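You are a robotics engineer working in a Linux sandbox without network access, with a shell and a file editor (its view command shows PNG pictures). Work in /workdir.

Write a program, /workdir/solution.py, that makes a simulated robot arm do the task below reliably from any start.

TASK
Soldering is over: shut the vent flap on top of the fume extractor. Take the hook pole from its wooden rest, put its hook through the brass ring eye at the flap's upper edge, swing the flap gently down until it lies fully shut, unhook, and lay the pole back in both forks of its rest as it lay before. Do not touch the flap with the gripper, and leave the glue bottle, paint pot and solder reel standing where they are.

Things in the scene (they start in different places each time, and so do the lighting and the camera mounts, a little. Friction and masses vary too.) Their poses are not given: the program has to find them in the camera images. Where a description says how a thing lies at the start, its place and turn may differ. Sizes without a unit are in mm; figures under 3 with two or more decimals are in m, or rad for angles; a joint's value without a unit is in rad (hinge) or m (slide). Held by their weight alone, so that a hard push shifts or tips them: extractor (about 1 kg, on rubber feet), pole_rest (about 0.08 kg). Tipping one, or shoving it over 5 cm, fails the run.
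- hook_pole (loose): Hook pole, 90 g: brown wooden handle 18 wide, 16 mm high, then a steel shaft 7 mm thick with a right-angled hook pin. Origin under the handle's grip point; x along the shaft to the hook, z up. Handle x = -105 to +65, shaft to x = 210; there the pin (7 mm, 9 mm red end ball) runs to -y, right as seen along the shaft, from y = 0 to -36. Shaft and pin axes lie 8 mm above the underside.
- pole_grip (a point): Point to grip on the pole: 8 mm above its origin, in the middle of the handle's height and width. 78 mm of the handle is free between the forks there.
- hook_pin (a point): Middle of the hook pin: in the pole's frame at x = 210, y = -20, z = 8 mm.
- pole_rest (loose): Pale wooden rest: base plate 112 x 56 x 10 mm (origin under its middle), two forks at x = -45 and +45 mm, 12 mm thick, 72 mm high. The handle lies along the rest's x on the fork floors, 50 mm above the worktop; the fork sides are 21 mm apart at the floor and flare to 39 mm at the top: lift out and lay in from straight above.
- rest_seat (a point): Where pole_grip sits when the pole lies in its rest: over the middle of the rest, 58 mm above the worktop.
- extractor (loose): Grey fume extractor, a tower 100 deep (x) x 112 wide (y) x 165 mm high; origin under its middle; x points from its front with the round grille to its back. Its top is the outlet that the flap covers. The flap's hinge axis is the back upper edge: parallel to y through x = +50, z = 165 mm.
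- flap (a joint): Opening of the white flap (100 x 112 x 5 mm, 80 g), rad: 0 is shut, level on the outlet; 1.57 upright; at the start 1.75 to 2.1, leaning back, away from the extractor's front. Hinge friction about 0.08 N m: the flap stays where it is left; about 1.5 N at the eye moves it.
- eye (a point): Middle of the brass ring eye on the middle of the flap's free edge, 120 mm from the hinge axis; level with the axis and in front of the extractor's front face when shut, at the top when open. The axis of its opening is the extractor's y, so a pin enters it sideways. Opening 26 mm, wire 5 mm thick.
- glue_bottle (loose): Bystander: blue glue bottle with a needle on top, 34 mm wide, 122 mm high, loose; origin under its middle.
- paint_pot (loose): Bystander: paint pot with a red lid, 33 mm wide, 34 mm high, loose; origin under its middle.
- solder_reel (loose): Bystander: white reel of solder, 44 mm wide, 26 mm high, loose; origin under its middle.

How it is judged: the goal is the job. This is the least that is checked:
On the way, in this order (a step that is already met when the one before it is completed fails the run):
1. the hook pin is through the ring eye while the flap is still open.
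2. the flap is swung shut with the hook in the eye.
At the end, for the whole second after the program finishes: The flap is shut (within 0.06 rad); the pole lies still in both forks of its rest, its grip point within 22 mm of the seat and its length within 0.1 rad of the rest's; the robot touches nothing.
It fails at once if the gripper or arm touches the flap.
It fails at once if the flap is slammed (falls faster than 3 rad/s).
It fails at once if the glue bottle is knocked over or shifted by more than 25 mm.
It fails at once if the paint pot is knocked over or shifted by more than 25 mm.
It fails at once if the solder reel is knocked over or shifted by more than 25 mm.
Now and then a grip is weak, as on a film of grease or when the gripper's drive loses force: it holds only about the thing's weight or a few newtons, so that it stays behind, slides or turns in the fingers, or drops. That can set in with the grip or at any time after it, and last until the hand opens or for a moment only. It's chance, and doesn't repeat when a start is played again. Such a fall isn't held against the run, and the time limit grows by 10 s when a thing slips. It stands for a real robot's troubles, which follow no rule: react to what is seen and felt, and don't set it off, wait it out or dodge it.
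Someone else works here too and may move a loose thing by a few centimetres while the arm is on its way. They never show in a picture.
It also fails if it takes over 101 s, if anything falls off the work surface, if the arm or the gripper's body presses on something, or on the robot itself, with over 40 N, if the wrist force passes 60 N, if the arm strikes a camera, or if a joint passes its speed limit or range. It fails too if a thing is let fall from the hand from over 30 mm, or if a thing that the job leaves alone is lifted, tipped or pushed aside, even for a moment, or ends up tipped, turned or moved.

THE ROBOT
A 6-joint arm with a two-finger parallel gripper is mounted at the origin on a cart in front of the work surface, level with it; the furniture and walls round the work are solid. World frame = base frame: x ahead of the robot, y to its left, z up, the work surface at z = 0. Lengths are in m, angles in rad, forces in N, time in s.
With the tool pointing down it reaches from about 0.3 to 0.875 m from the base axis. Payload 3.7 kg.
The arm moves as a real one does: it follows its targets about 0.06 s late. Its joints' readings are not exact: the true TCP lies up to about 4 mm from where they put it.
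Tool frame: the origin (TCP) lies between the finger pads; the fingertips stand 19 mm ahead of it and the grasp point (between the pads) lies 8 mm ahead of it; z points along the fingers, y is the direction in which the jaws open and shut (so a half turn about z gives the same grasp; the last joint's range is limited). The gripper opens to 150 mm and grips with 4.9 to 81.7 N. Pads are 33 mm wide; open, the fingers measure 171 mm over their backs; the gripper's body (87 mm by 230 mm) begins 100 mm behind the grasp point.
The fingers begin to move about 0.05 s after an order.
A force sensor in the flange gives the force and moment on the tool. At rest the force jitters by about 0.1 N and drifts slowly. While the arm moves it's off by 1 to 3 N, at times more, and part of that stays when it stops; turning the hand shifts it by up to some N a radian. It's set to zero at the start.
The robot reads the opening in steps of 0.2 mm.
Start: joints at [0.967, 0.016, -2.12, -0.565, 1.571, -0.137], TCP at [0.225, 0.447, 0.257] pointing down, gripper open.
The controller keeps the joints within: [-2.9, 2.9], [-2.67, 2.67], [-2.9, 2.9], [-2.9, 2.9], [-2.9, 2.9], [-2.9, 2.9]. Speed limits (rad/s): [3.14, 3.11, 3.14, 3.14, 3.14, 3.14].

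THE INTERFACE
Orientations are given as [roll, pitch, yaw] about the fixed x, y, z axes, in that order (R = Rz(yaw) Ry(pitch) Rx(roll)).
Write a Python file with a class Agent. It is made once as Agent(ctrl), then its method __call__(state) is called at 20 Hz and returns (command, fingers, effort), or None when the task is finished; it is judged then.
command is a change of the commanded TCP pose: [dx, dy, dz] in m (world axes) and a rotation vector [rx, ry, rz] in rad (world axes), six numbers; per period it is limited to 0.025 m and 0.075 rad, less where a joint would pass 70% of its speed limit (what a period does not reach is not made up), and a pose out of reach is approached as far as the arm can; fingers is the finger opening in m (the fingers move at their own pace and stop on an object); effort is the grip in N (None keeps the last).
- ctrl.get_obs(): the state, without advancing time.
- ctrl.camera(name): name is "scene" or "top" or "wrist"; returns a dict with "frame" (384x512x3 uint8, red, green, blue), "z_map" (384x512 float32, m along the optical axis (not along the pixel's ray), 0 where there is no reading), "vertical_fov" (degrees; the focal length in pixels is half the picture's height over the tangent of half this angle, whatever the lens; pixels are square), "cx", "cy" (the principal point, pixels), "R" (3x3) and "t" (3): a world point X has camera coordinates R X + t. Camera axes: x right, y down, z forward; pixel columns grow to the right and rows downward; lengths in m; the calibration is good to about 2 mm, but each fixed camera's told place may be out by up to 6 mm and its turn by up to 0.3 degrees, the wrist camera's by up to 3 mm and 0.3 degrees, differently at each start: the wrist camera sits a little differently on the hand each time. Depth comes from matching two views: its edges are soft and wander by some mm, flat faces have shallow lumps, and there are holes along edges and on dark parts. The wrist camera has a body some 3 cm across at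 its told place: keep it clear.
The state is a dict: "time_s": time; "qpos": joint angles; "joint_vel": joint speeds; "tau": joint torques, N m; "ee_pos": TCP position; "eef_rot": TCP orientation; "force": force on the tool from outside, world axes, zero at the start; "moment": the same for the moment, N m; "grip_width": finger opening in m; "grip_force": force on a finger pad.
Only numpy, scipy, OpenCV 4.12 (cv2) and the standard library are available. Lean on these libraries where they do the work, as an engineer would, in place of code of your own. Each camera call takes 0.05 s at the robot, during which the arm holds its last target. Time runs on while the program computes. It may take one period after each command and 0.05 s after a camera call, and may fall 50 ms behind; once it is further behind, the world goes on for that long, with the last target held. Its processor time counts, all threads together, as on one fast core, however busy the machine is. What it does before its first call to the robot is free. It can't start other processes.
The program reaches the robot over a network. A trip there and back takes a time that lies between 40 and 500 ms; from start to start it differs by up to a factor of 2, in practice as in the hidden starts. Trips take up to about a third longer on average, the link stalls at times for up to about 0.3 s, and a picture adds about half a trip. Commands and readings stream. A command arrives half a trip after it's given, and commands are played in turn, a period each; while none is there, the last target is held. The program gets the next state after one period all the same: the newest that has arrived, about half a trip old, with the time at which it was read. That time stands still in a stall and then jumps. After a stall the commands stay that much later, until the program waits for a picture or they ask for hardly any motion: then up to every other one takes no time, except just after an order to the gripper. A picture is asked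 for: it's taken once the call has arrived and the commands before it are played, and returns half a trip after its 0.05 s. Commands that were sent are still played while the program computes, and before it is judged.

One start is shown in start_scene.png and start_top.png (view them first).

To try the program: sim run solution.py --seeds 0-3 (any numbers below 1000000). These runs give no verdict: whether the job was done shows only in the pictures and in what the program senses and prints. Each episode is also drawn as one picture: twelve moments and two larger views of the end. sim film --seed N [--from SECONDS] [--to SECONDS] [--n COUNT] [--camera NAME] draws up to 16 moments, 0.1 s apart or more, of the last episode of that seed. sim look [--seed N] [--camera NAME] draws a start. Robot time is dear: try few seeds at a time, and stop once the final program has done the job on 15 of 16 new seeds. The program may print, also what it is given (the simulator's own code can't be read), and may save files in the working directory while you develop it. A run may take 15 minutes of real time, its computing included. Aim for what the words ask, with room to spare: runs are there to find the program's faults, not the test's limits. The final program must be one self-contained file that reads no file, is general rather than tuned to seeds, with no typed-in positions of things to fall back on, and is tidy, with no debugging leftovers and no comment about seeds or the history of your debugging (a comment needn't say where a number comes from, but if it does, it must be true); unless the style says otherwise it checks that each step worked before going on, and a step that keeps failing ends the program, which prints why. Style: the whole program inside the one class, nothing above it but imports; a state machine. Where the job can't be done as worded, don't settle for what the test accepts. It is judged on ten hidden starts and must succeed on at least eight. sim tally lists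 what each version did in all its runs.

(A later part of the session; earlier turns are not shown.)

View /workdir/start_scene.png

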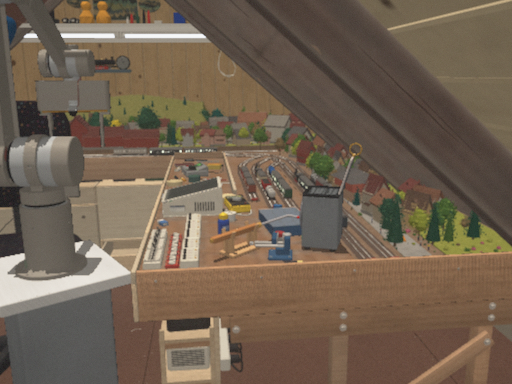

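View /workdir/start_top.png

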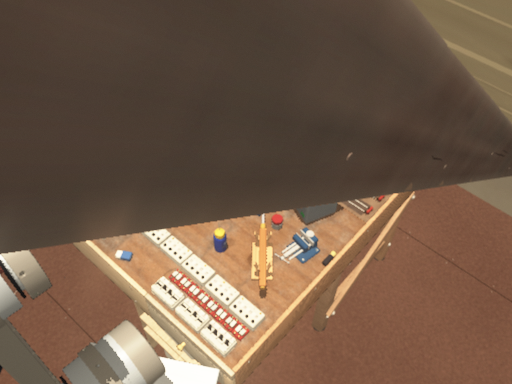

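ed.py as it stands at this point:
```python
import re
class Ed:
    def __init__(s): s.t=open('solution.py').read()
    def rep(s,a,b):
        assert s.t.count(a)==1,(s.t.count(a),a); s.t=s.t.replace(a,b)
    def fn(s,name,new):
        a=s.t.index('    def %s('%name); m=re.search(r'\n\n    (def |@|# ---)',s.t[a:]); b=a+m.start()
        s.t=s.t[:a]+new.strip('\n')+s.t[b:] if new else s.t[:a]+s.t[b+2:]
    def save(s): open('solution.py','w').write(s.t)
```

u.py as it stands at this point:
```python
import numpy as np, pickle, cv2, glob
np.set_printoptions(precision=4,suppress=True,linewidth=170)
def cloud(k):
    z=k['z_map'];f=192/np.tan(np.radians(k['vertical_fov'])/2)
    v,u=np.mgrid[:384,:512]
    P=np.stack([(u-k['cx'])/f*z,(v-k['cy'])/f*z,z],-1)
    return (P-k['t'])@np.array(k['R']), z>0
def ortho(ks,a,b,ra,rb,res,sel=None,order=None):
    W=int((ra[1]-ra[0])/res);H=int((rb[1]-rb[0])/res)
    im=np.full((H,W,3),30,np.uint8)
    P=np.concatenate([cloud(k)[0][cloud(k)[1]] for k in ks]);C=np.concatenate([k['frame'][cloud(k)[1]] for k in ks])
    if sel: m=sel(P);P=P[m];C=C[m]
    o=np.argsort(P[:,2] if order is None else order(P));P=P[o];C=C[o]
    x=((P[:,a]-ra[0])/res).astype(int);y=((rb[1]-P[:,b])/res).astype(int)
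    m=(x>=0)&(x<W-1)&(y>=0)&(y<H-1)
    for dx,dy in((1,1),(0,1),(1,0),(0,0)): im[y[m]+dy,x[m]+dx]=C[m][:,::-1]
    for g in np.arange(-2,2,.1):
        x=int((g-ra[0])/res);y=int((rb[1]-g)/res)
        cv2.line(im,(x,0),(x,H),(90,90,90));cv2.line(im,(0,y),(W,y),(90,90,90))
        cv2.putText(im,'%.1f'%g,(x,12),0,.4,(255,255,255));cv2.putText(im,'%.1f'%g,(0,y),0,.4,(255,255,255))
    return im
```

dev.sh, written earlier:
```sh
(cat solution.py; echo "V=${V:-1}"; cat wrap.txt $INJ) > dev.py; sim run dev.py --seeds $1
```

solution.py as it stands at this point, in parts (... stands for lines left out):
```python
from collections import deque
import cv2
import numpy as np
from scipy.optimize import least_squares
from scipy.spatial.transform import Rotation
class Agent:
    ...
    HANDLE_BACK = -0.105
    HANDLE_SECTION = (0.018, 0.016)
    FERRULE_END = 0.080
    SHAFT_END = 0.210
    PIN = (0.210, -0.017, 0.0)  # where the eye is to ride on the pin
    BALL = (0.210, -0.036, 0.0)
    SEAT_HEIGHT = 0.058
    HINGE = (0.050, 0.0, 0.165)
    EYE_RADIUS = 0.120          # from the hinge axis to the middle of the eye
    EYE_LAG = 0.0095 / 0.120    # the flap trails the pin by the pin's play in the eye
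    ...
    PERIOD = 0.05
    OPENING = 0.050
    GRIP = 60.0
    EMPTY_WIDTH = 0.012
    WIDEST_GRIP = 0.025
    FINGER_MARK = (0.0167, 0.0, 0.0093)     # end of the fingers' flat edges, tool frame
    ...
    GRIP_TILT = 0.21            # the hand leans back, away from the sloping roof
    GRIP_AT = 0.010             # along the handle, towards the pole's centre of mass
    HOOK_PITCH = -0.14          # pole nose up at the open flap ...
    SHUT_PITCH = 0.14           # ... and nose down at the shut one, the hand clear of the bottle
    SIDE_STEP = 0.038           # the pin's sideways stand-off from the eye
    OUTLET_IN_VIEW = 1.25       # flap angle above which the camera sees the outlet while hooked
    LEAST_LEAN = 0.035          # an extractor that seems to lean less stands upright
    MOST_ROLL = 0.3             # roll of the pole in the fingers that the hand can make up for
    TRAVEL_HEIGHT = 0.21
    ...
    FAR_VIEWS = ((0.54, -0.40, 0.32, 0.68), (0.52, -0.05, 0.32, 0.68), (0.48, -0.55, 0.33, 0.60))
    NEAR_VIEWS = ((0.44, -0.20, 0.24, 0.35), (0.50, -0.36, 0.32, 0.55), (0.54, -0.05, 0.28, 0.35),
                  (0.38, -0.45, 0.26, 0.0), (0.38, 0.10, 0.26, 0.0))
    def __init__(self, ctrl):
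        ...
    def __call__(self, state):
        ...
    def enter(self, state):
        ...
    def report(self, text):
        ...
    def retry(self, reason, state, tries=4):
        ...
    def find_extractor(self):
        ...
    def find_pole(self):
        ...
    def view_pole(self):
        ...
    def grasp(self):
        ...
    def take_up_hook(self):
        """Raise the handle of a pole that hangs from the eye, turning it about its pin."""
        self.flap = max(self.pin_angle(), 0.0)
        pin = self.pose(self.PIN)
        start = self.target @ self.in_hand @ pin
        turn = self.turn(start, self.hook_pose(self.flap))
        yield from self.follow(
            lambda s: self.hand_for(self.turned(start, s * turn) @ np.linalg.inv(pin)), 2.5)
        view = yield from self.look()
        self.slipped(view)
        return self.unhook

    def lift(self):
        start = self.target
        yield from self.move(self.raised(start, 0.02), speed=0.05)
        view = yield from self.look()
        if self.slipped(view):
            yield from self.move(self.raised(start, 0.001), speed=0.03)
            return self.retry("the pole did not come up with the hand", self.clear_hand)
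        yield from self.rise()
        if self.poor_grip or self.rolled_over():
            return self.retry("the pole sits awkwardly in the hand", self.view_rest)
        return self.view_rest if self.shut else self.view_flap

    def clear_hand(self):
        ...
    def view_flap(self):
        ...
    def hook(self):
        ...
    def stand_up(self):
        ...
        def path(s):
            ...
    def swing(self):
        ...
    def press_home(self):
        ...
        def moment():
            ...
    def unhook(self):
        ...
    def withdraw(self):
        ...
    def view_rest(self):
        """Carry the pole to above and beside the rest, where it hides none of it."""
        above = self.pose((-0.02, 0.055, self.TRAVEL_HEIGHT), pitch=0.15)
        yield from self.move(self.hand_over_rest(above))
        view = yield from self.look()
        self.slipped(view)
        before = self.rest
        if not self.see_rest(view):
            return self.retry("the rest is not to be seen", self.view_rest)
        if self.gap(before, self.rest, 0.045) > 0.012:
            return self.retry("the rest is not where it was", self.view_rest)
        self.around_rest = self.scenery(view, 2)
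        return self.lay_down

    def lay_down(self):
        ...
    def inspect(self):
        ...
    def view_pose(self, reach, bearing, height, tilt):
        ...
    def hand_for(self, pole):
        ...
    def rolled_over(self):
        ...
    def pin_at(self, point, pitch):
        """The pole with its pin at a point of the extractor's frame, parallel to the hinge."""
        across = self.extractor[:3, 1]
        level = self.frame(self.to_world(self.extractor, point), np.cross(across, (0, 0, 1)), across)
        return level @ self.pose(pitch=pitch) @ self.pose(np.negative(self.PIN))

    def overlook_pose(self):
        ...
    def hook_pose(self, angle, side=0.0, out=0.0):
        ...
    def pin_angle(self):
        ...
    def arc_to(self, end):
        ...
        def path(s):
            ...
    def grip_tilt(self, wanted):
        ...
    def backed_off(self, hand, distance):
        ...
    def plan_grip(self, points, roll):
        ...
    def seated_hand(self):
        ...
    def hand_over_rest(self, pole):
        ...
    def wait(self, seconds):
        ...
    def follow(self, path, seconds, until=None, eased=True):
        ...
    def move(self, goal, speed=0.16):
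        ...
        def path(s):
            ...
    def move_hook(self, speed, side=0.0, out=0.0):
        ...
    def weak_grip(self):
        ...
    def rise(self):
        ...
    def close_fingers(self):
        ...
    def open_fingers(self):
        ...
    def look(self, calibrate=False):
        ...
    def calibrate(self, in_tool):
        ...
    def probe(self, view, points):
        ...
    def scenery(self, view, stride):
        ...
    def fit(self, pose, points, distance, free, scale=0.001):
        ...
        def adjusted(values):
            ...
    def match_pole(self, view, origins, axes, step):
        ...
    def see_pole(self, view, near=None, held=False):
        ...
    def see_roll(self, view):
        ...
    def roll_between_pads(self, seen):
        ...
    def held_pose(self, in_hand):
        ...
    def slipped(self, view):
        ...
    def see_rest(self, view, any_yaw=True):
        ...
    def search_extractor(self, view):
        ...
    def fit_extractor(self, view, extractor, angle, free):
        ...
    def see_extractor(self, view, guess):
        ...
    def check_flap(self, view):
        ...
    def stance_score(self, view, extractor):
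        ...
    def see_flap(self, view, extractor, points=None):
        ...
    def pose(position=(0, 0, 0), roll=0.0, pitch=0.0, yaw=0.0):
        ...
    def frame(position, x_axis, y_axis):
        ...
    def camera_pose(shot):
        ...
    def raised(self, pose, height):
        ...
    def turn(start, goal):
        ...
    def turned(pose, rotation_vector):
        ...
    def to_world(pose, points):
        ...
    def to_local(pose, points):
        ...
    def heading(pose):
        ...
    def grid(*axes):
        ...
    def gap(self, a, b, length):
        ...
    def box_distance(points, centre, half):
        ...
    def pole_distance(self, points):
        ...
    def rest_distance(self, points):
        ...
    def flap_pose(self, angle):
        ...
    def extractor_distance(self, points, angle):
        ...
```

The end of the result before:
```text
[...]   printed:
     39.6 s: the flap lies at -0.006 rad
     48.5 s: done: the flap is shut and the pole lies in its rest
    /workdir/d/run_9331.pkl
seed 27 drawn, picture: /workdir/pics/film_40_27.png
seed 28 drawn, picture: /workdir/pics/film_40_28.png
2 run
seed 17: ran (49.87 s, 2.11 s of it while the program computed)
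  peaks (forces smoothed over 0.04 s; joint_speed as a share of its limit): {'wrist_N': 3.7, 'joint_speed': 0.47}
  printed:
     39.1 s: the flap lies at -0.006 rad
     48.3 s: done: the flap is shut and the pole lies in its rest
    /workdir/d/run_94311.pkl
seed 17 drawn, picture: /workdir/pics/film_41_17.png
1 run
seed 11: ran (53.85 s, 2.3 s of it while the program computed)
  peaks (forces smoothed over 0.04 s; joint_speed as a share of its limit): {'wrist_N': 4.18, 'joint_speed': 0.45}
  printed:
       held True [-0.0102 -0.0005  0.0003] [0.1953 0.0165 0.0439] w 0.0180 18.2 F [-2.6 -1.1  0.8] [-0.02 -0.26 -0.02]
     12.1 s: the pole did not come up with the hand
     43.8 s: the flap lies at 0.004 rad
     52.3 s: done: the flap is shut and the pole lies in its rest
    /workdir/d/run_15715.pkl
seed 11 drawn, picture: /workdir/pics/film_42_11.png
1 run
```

```bash
cd /workdir; python3 - <<'E'
from ed import *
e=Ed()
e.rep('''        start = self.target
        yield from self.move(self.raised(start, 0.02), speed=0.05)
''','''        """Raise the pole a little and check the grip before carrying it off."""
        yield from self.move(self.raised(self.target, 0.02), speed=0.05)
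''')
e.rep('''            yield from self.move(self.raised(start, 0.001), speed=0.03)
            return self.retry("the pole did not come up with the hand", self.clear_hand)
''','''            handle = self.to_world(self.target @ self.in_hand, ((-0.045, 0, 0), (0.045, 0, 0)))
            risen = np.clip(self.to_local(self.pole, handle)[:, 2].min() - 0.001, 0.0, 0.019)
            yield from self.move(self.raised(self.target, -risen), speed=0.03)
            return self.retry("the grip gave way on lifting", self.clear_hand)
''')
e.rep('''        across = self.extractor[:3, 1]
        level''','''        tilt = np.arcsin(self.in_hand[2, 0])
        pitch = np.clip(pitch, tilt - 0.75, tilt + 0.1)     # keeps the hand's lean within reach
        across = self.extractor[:3, 1]
        level''')
e.rep('''        above = self.pose((-0.02, 0.055, self.TRAVEL_HEIGHT), pitch=0.15)
        yield from self.move(self.hand_over_rest(above))
''','''        hand = self.hand_over_rest(self.pose((-0.02, 0.055, self.TRAVEL_HEIGHT), pitch=0.15))
        droop = max(0.16 - self.to_world(hand @ self.in_hand, self.PIN)[2], 0.0)
        yield from self.move(self.raised(hand, droop))
''')
for n,d in dict(find_extractor="Sweep the camera over the back of the bench until the extractor is seen.",find_pole="Sweep the camera over the front of the bench until the pole is seen.",unhook="Centre the pin in the eye, slide it out sideways and stand off from the flap.",lay_down="Check the rest from just above it, lower the pole into the forks and let go.",inspect="Check that the pole lies as it should; take it again if the job is not finished.").items():
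    e.rep("    def %s(self):\n"%n,'    def %s(self):\n        """%s"""\n'%(n,d))
e.save()
E
sim run solution.py --seeds 1000-1003; sim run solution.py --seeds 1004-1007
```

```text
seed 1000: ran (44.12 s, 2.16 s of it while the program computed)
  peaks (forces smoothed over 0.04 s; joint_speed as a share of its limit): {'wrist_N': 4.72, 'joint_speed': 0.5}; upsets: ['extractor was moved 30 mm at 5.9 s']
  printed:
     14.8 s: the extractor is not where it was
     34.8 s: the flap lies at -0.011 rad
     42.6 s: done: the flap is shut and the pole lies in its rest
seed 1001: ran (47.41 s, 1.87 s of it while the program computed)
  peaks (forces smoothed over 0.04 s; joint_speed as a share of its limit): {'wrist_N': 5.92, 'joint_speed': 0.52}
  printed:
     36.7 s: the flap lies at 0.002 rad
     45.8 s: done: the flap is shut and the pole lies in its rest
seed 1002: ran (43.81 s, 1.97 s of it while the program computed)
  peaks (forces smoothed over 0.04 s; joint_speed as a share of its limit): {'wrist_N': 3.89, 'joint_speed': 0.45}
  printed:
     33.9 s: the flap lies at -0.002 rad
     42.2 s: done: the flap is shut and the pole lies in its rest
seed 1003: ran (47.64 s, 2.35 s of it while the program computed)
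  peaks (forces smoothed over 0.04 s; joint_speed as a share of its limit): {'wrist_N': 3.98, 'joint_speed': 0.46}; upsets: ['extractor was moved 34 mm at 7.9 s']
  printed:
     16.2 s: the extractor is not where it was
     37.3 s: the flap lies at -0.011 rad
     46.0 s: done: the flap is shut and the pole lies in its rest
seed 1000 drawn, picture: /workdir/pics/film_46_1000.png
seed 1001 drawn, picture: /workdir/pics/film_46_1001.png
seed 1002 drawn, picture: /workdir/pics/film_46_1002.png
seed 1003 drawn, picture: /workdir/pics/film_46_1003.png
4 run
seed 1004: ran (43.65 s, 2.26 s of it while the program computed)
  peaks (forces smoothed over 0.04 s; joint_speed as a share of its limit): {'wrist_N': 3.81, 'joint_speed': 0.52}; upsets: ['extractor was moved 32 mm at 8.3 s']
  printed:
     14.4 s: the extractor is not where it was
     34.2 s: the flap lies at -0.004 rad
     42.1 s: done: the flap is shut and the pole lies in its rest
seed 1005: ran (46.37 s, 1.88 s of it while the program computed)
  peaks (forces smoothed over 0.04 s; joint_speed as a share of its limit): {'wrist_N': 5.36, 'joint_speed': 0.49}
  printed:
     35.9 s: the flap lies at -0.008 rad
     44.8 s: done: the flap is shut and the pole lies in its rest
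seed 1006: ran (47.24 s, 2.1 s of it while the program computed)
  peaks (forces smoothed over 0.04 s; joint_speed as a share of its limit): {'wrist_N': 5.3, 'joint_speed': 0.45}; upsets: ['extractor was moved 27 mm at 9.3 s']
  printed:
     16.0 s: the extractor is not where it was
     37.2 s: the flap lies at -0.007 rad
     45.6 s: done: the flap is shut and the pole lies in its rest
seed 1007: ran (46.1 s, 2.01 s of it while the program computed)
  peaks (forces smoothed over 0.04 s; joint_speed as a share of its limit): {'wrist_N': 3.85, 'joint_speed': 0.51}; upsets: ['extractor was moved 19 mm at 6.4 s']
  printed:
     15.7 s: the extractor is not where it was
     36.2 s: the flap lies at -0.004 rad
     44.6 s: done: the flap is shut and the pole lies in its rest
seed 1004 drawn, picture: /workdir/pics/film_50_1004.png
seed 1005 drawn, picture: /workdir/pics/film_50_1005.png
seed 1006 drawn, picture: /workdir/pics/film_50_1006.png
seed 1007 drawn, picture: /workdir/pics/film_50_1007.png
4 run
```

```bash
cd /workdir; sim run solution.py --seeds 1008-1011; sim run solution.py --seeds 1012-1015; python3 -c "
from u import *
o=[]
for s in range(1000,1016):
    im=cv2.imread(glob.glob('pics/film_*_%d.png'%s)[-1])
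    a=cv2.resize(im[450+85:450+165,900+105:900+235],(480,295),interpolation=2);b=cv2.resize(im[675:1045,:600],(320,197),interpolation=3);c=cv2.resize(im[880:1040,830:960],(160,197))
    t=cv2.convertScaleAbs(np.vstack([a,np.hstack([b,c])]),alpha=1.6);cv2.putText(t,str(s),(3,20),0,.7,(0,255,255),2);o.append(t)
cv2.imwrite('o.png',np.vstack([np.hstack(o[i:i+4]) for i in range(0,16,4)]))"
```

View /workdir/o.png

```text
seed 1008: ran (45.15 s, 2.25 s of it while the program computed)
  peaks (forces smoothed over 0.04 s; joint_speed as a share of its limit): {'wrist_N': 4.49, 'joint_speed': 0.52}; upsets: ['extractor was moved 19 mm at 7.5 s']
  printed:
     15.0 s: the extractor is not where it was
     35.5 s: the flap lies at -0.006 rad
     43.6 s: done: the flap is shut and the pole lies in its rest
seed 1009: ran (48.68 s, 2.56 s of it while the program computed)
  peaks (forces smoothed over 0.04 s; joint_speed as a share of its limit): {'wrist_N': 3.87, 'joint_speed': 0.54}; upsets: ['extractor was moved 32 mm at 16.6 s']
  printed:
     17.9 s: the extractor is not where it was
     19.2 s: the extractor is not where it was
     38.9 s: the flap lies at 0.001 rad
     47.1 s: done: the flap is shut and the pole lies in its rest
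seed 1010: ran (56.8 s, 2.18 s of it while the program computed)
  peaks (forces smoothed over 0.04 s; joint_speed as a share of its limit): {'wrist_N': 4.96, 'joint_speed': 0.52}
  printed:
     13.2 s: the grip gave way on lifting
     46.9 s: the flap lies at -0.008 rad
     55.2 s: done: the flap is shut and the pole lies in its rest
seed 1011: ran (43.62 s, 1.83 s of it while the program computed)
  peaks (forces smoothed over 0.04 s; joint_speed as a share of its limit): {'wrist_N': 4.2, 'joint_speed': 0.44}
  printed:
     33.8 s: the flap lies at -0.009 rad
     42.1 s: done: the flap is shut and the pole lies in its rest
seed 1008 drawn, picture: /workdir/pics/film_54_1008.png
seed 1009 drawn, picture: /workdir/pics/film_54_1009.png
seed 1010 drawn, picture: /workdir/pics/film_54_1010.png
seed 1011 drawn, picture: /workdir/pics/film_54_1011.png
4 run
seed 1012: ran (44.4 s, 1.94 s of it while the program computed)
  peaks (forces smoothed over 0.04 s; joint_speed as a share of its limit): {'wrist_N': 3.95, 'joint_speed': 0.46}
  printed:
     34.1 s: the flap lies at -0.004 rad
     42.9 s: done: the flap is shut and the pole lies in its rest
seed 1013: ran (51.64 s, 2.04 s of it while the program computed)
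  peaks (forces smoothed over 0.04 s; joint_speed as a share of its limit): {'wrist_N': 6.14, 'joint_speed': 0.51}
  printed:
     40.5 s: the flap lies at -0.002 rad
     50.0 s: done: the flap is shut and the pole lies in its rest
seed 1014: ran (50.25 s, 2.02 s of it while the program computed)
  peaks (forces smoothed over 0.04 s; joint_speed as a share of its limit): {'wrist_N': 6.1, 'joint_speed': 0.45}
  printed:
     39.8 s: the flap lies at -0.003 rad
     48.6 s: done: the flap is shut and the pole lies in its rest
seed 1015: ran (42.92 s, 1.87 s of it while the program computed)
  peaks (forces smoothed over 0.04 s; joint_speed as a share of its limit): {'wrist_N': 3.65, 'joint_speed': 0.53}
  printed:
     33.1 s: the flap lies at -0.003 rad
     41.4 s: done: the flap is shut and the pole lies in its rest
seed 1012 drawn, picture: /workdir/pics/film_58_1012.png
seed 1013 drawn, picture: /workdir/pics/film_58_1013.png
seed 1014 drawn, picture: /workdir/pics/film_58_1014.png
seed 1015 drawn, picture: /workdir/pics/film_58_1015.png
4 run
```

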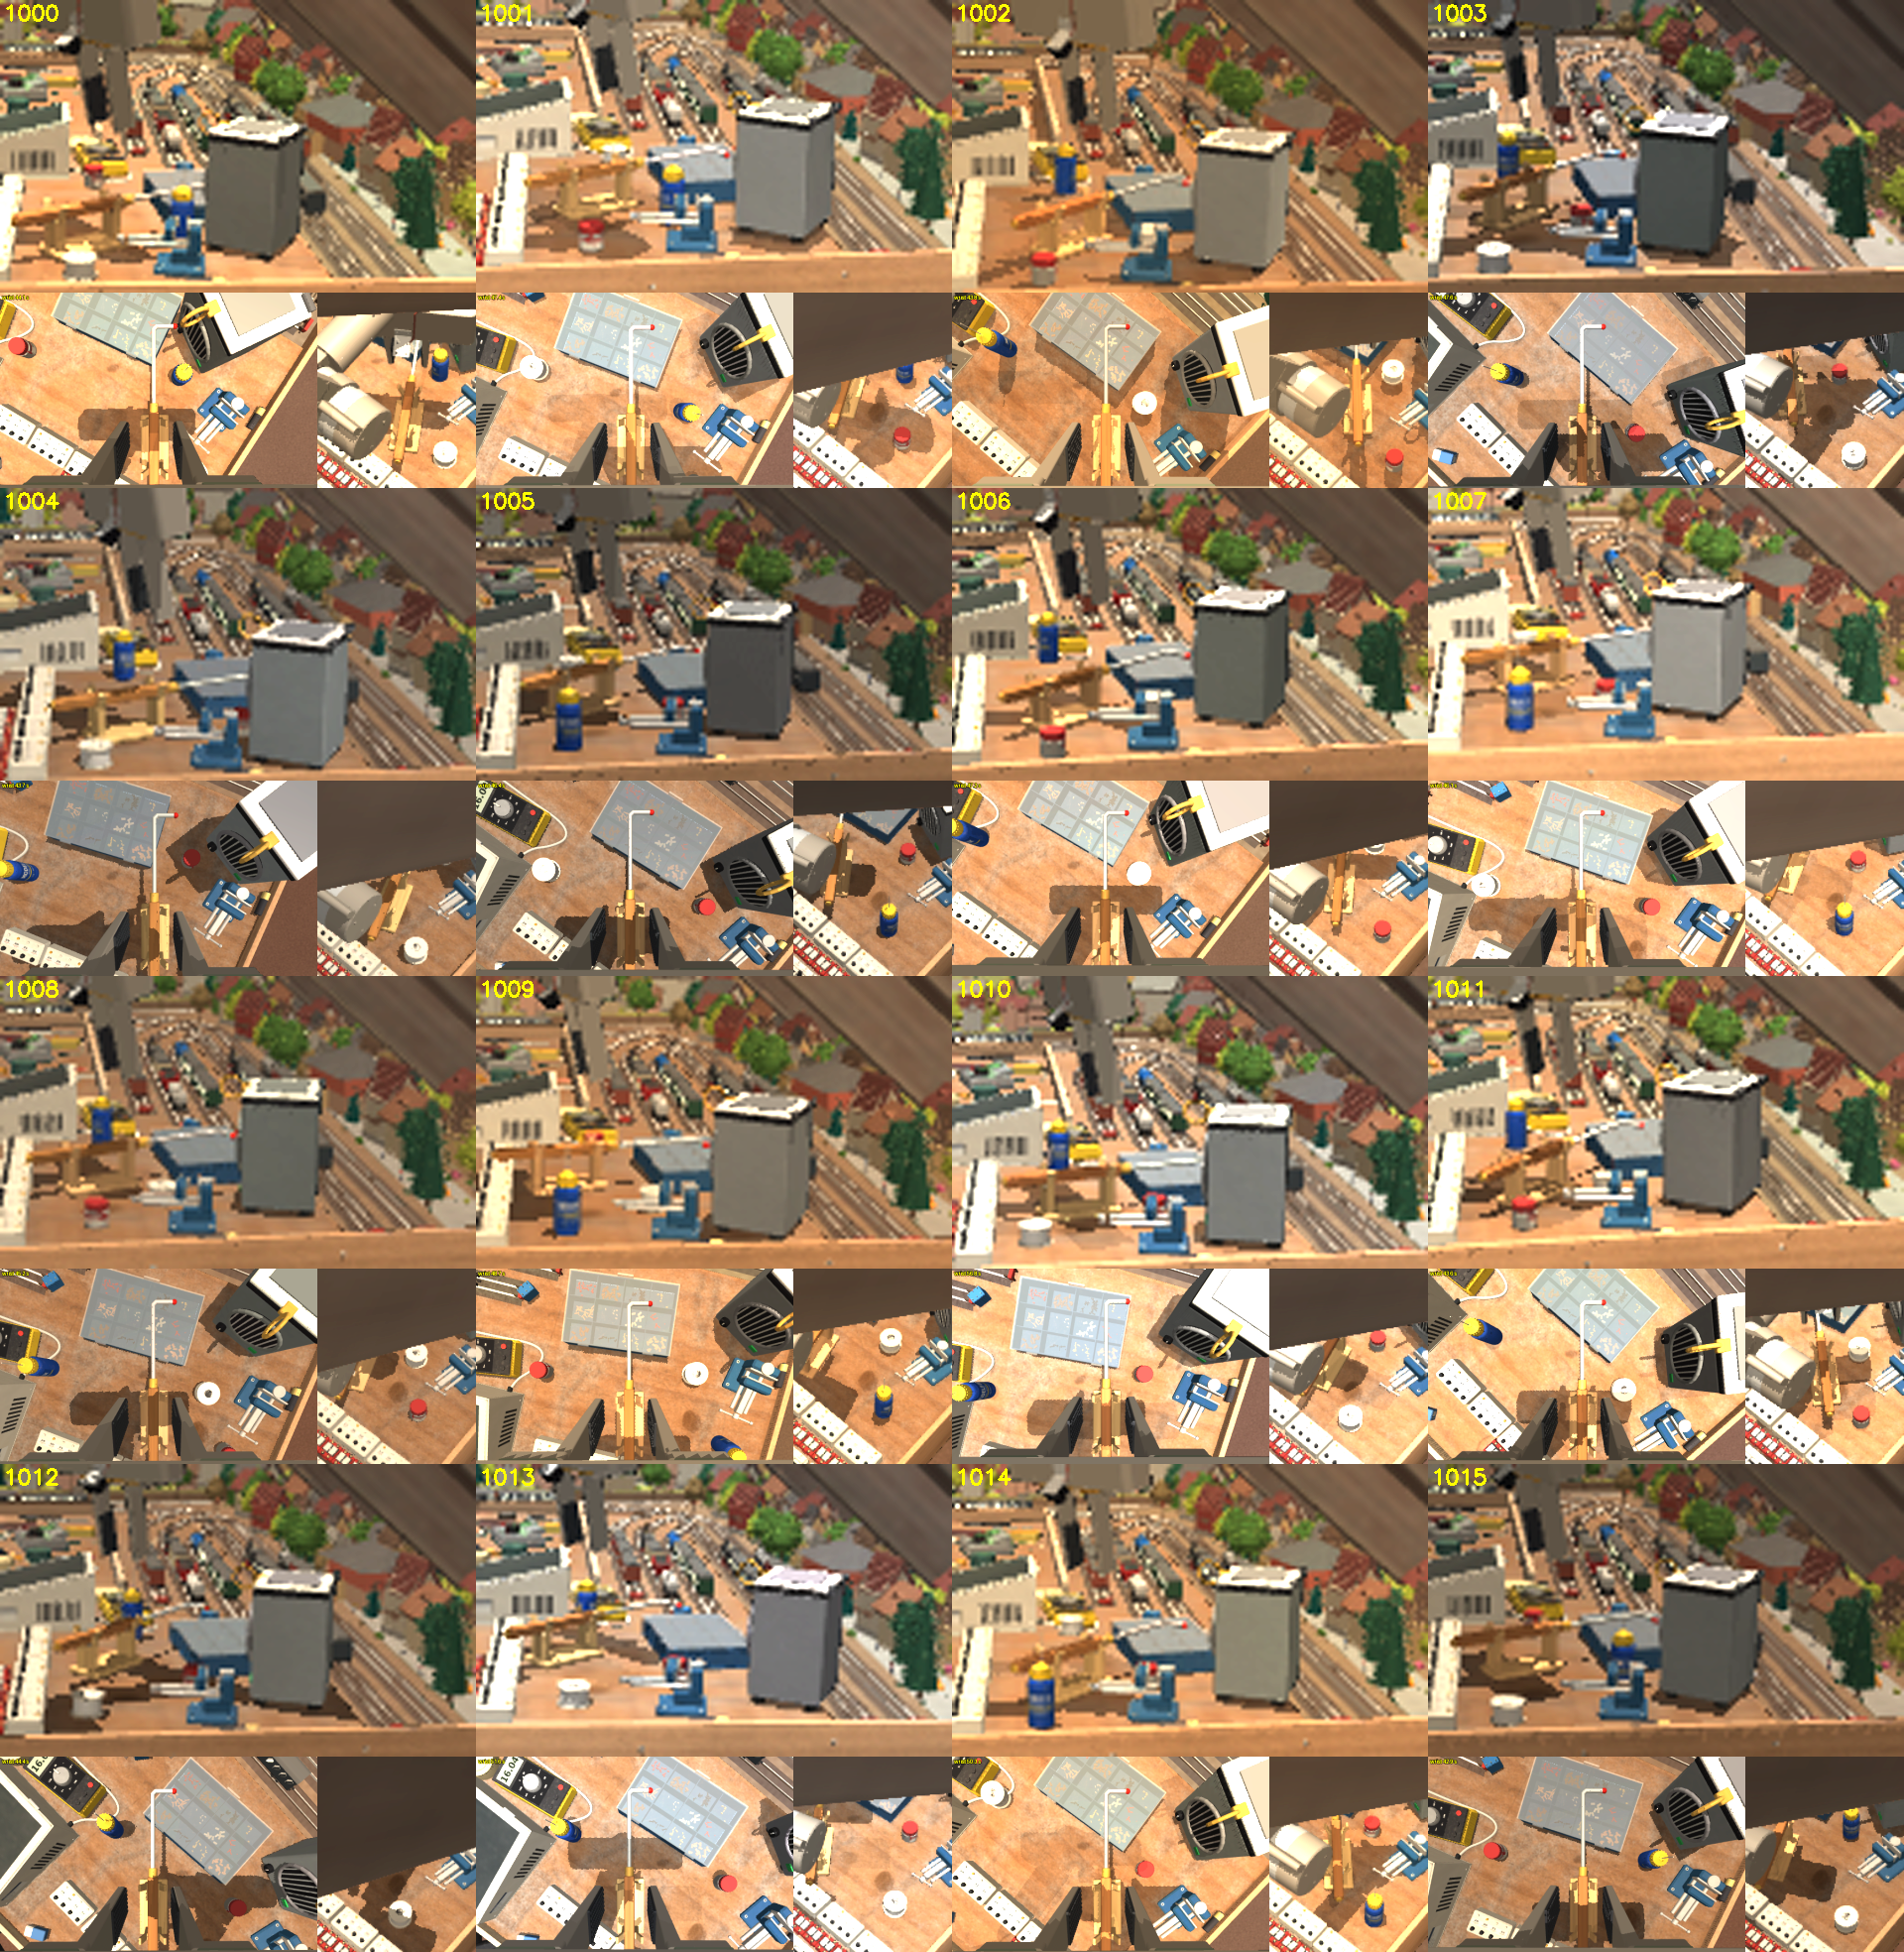

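```bash
cd /workdir; sim tally; rm -rf d __pycache__ cap.py dev.py dev.sh ed.py geo.txt head.txt inj.txt kin.py looks.txt o.png o2.png off.py rp.py sheet.py t1.py u.py wrap.txt; grep -nE "open\(|pickle|seed|^[a-zA-Z]" solution.py; ls
```

```text
versions 1-1: 2 runs
version 2, cap.py: 5 runs, on seeds 0-4; peak wrist force 3 N, highest fall 0 mm, largest shift of a thing to be left alone 0 mm
version 3, dev.py: 2 runs, on seeds 0-1; peak wrist force 8 N, highest fall 0 mm, largest shift of a thing to be left alone 0 mm
version 4, dev.py: 3 runs, on seeds 0-2; peak wrist force 11 N, highest fall 0 mm, largest shift of a thing to be left alone 0 mm
version 5, dev.py: 1 runs, on seeds 0; peak wrist force 7 N, highest fall 0 mm, largest shift of a thing to be left alone 0 mm
version 6, dev.py: 9 runs, on seeds 2-10; peak wrist force 6 N, highest fall 0 mm, largest shift of a thing to be left alone 0 mm
version 7, dev.py: 4 runs, on seeds 5-8; peak wrist force 5 N, highest fall 118 mm, largest shift of a thing to be left alone 15 mm
version 8, dev.py: 2 runs, on seeds 5-6; peak wrist force 22 N, highest fall 98 mm, largest shift of a thing to be left alone 163 mm
version 9, dev.py: 4 runs, on seeds 2-5; peak wrist force 61 N, highest fall 106 mm, largest shift of a thing to be left alone 0 mm
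version 10, dev.py: 3 runs, on seeds 2,4-5; peak wrist force 52 N, highest fall 131 mm, largest shift of a thing to be left alone 0 mm
version 11, dev.py: 3 runs, on seeds 2,4-5; peak wrist force 61 N, highest fall 131 mm, largest shift of a thing to be left alone 0 mm
version 12, dev.py: 4 runs, on seeds 11,17,27-28; peak wrist force 6 N, highest fall 0 mm, largest shift of a thing to be left alone 0 mm
version 13, solution.py as it stands: 16 runs, on seeds 1000-1015; peak wrist force 6 N, highest fall 0 mm, largest shift of a thing to be left alone 0 mm
1:from collections import deque
3:import cv2
4:import numpy as np
5:from scipy.optimize import least_squares
6:from scipy.spatial.transform import Rotation
9:class Agent:
pics
solution.py
start_scene.png
start_top.png
```

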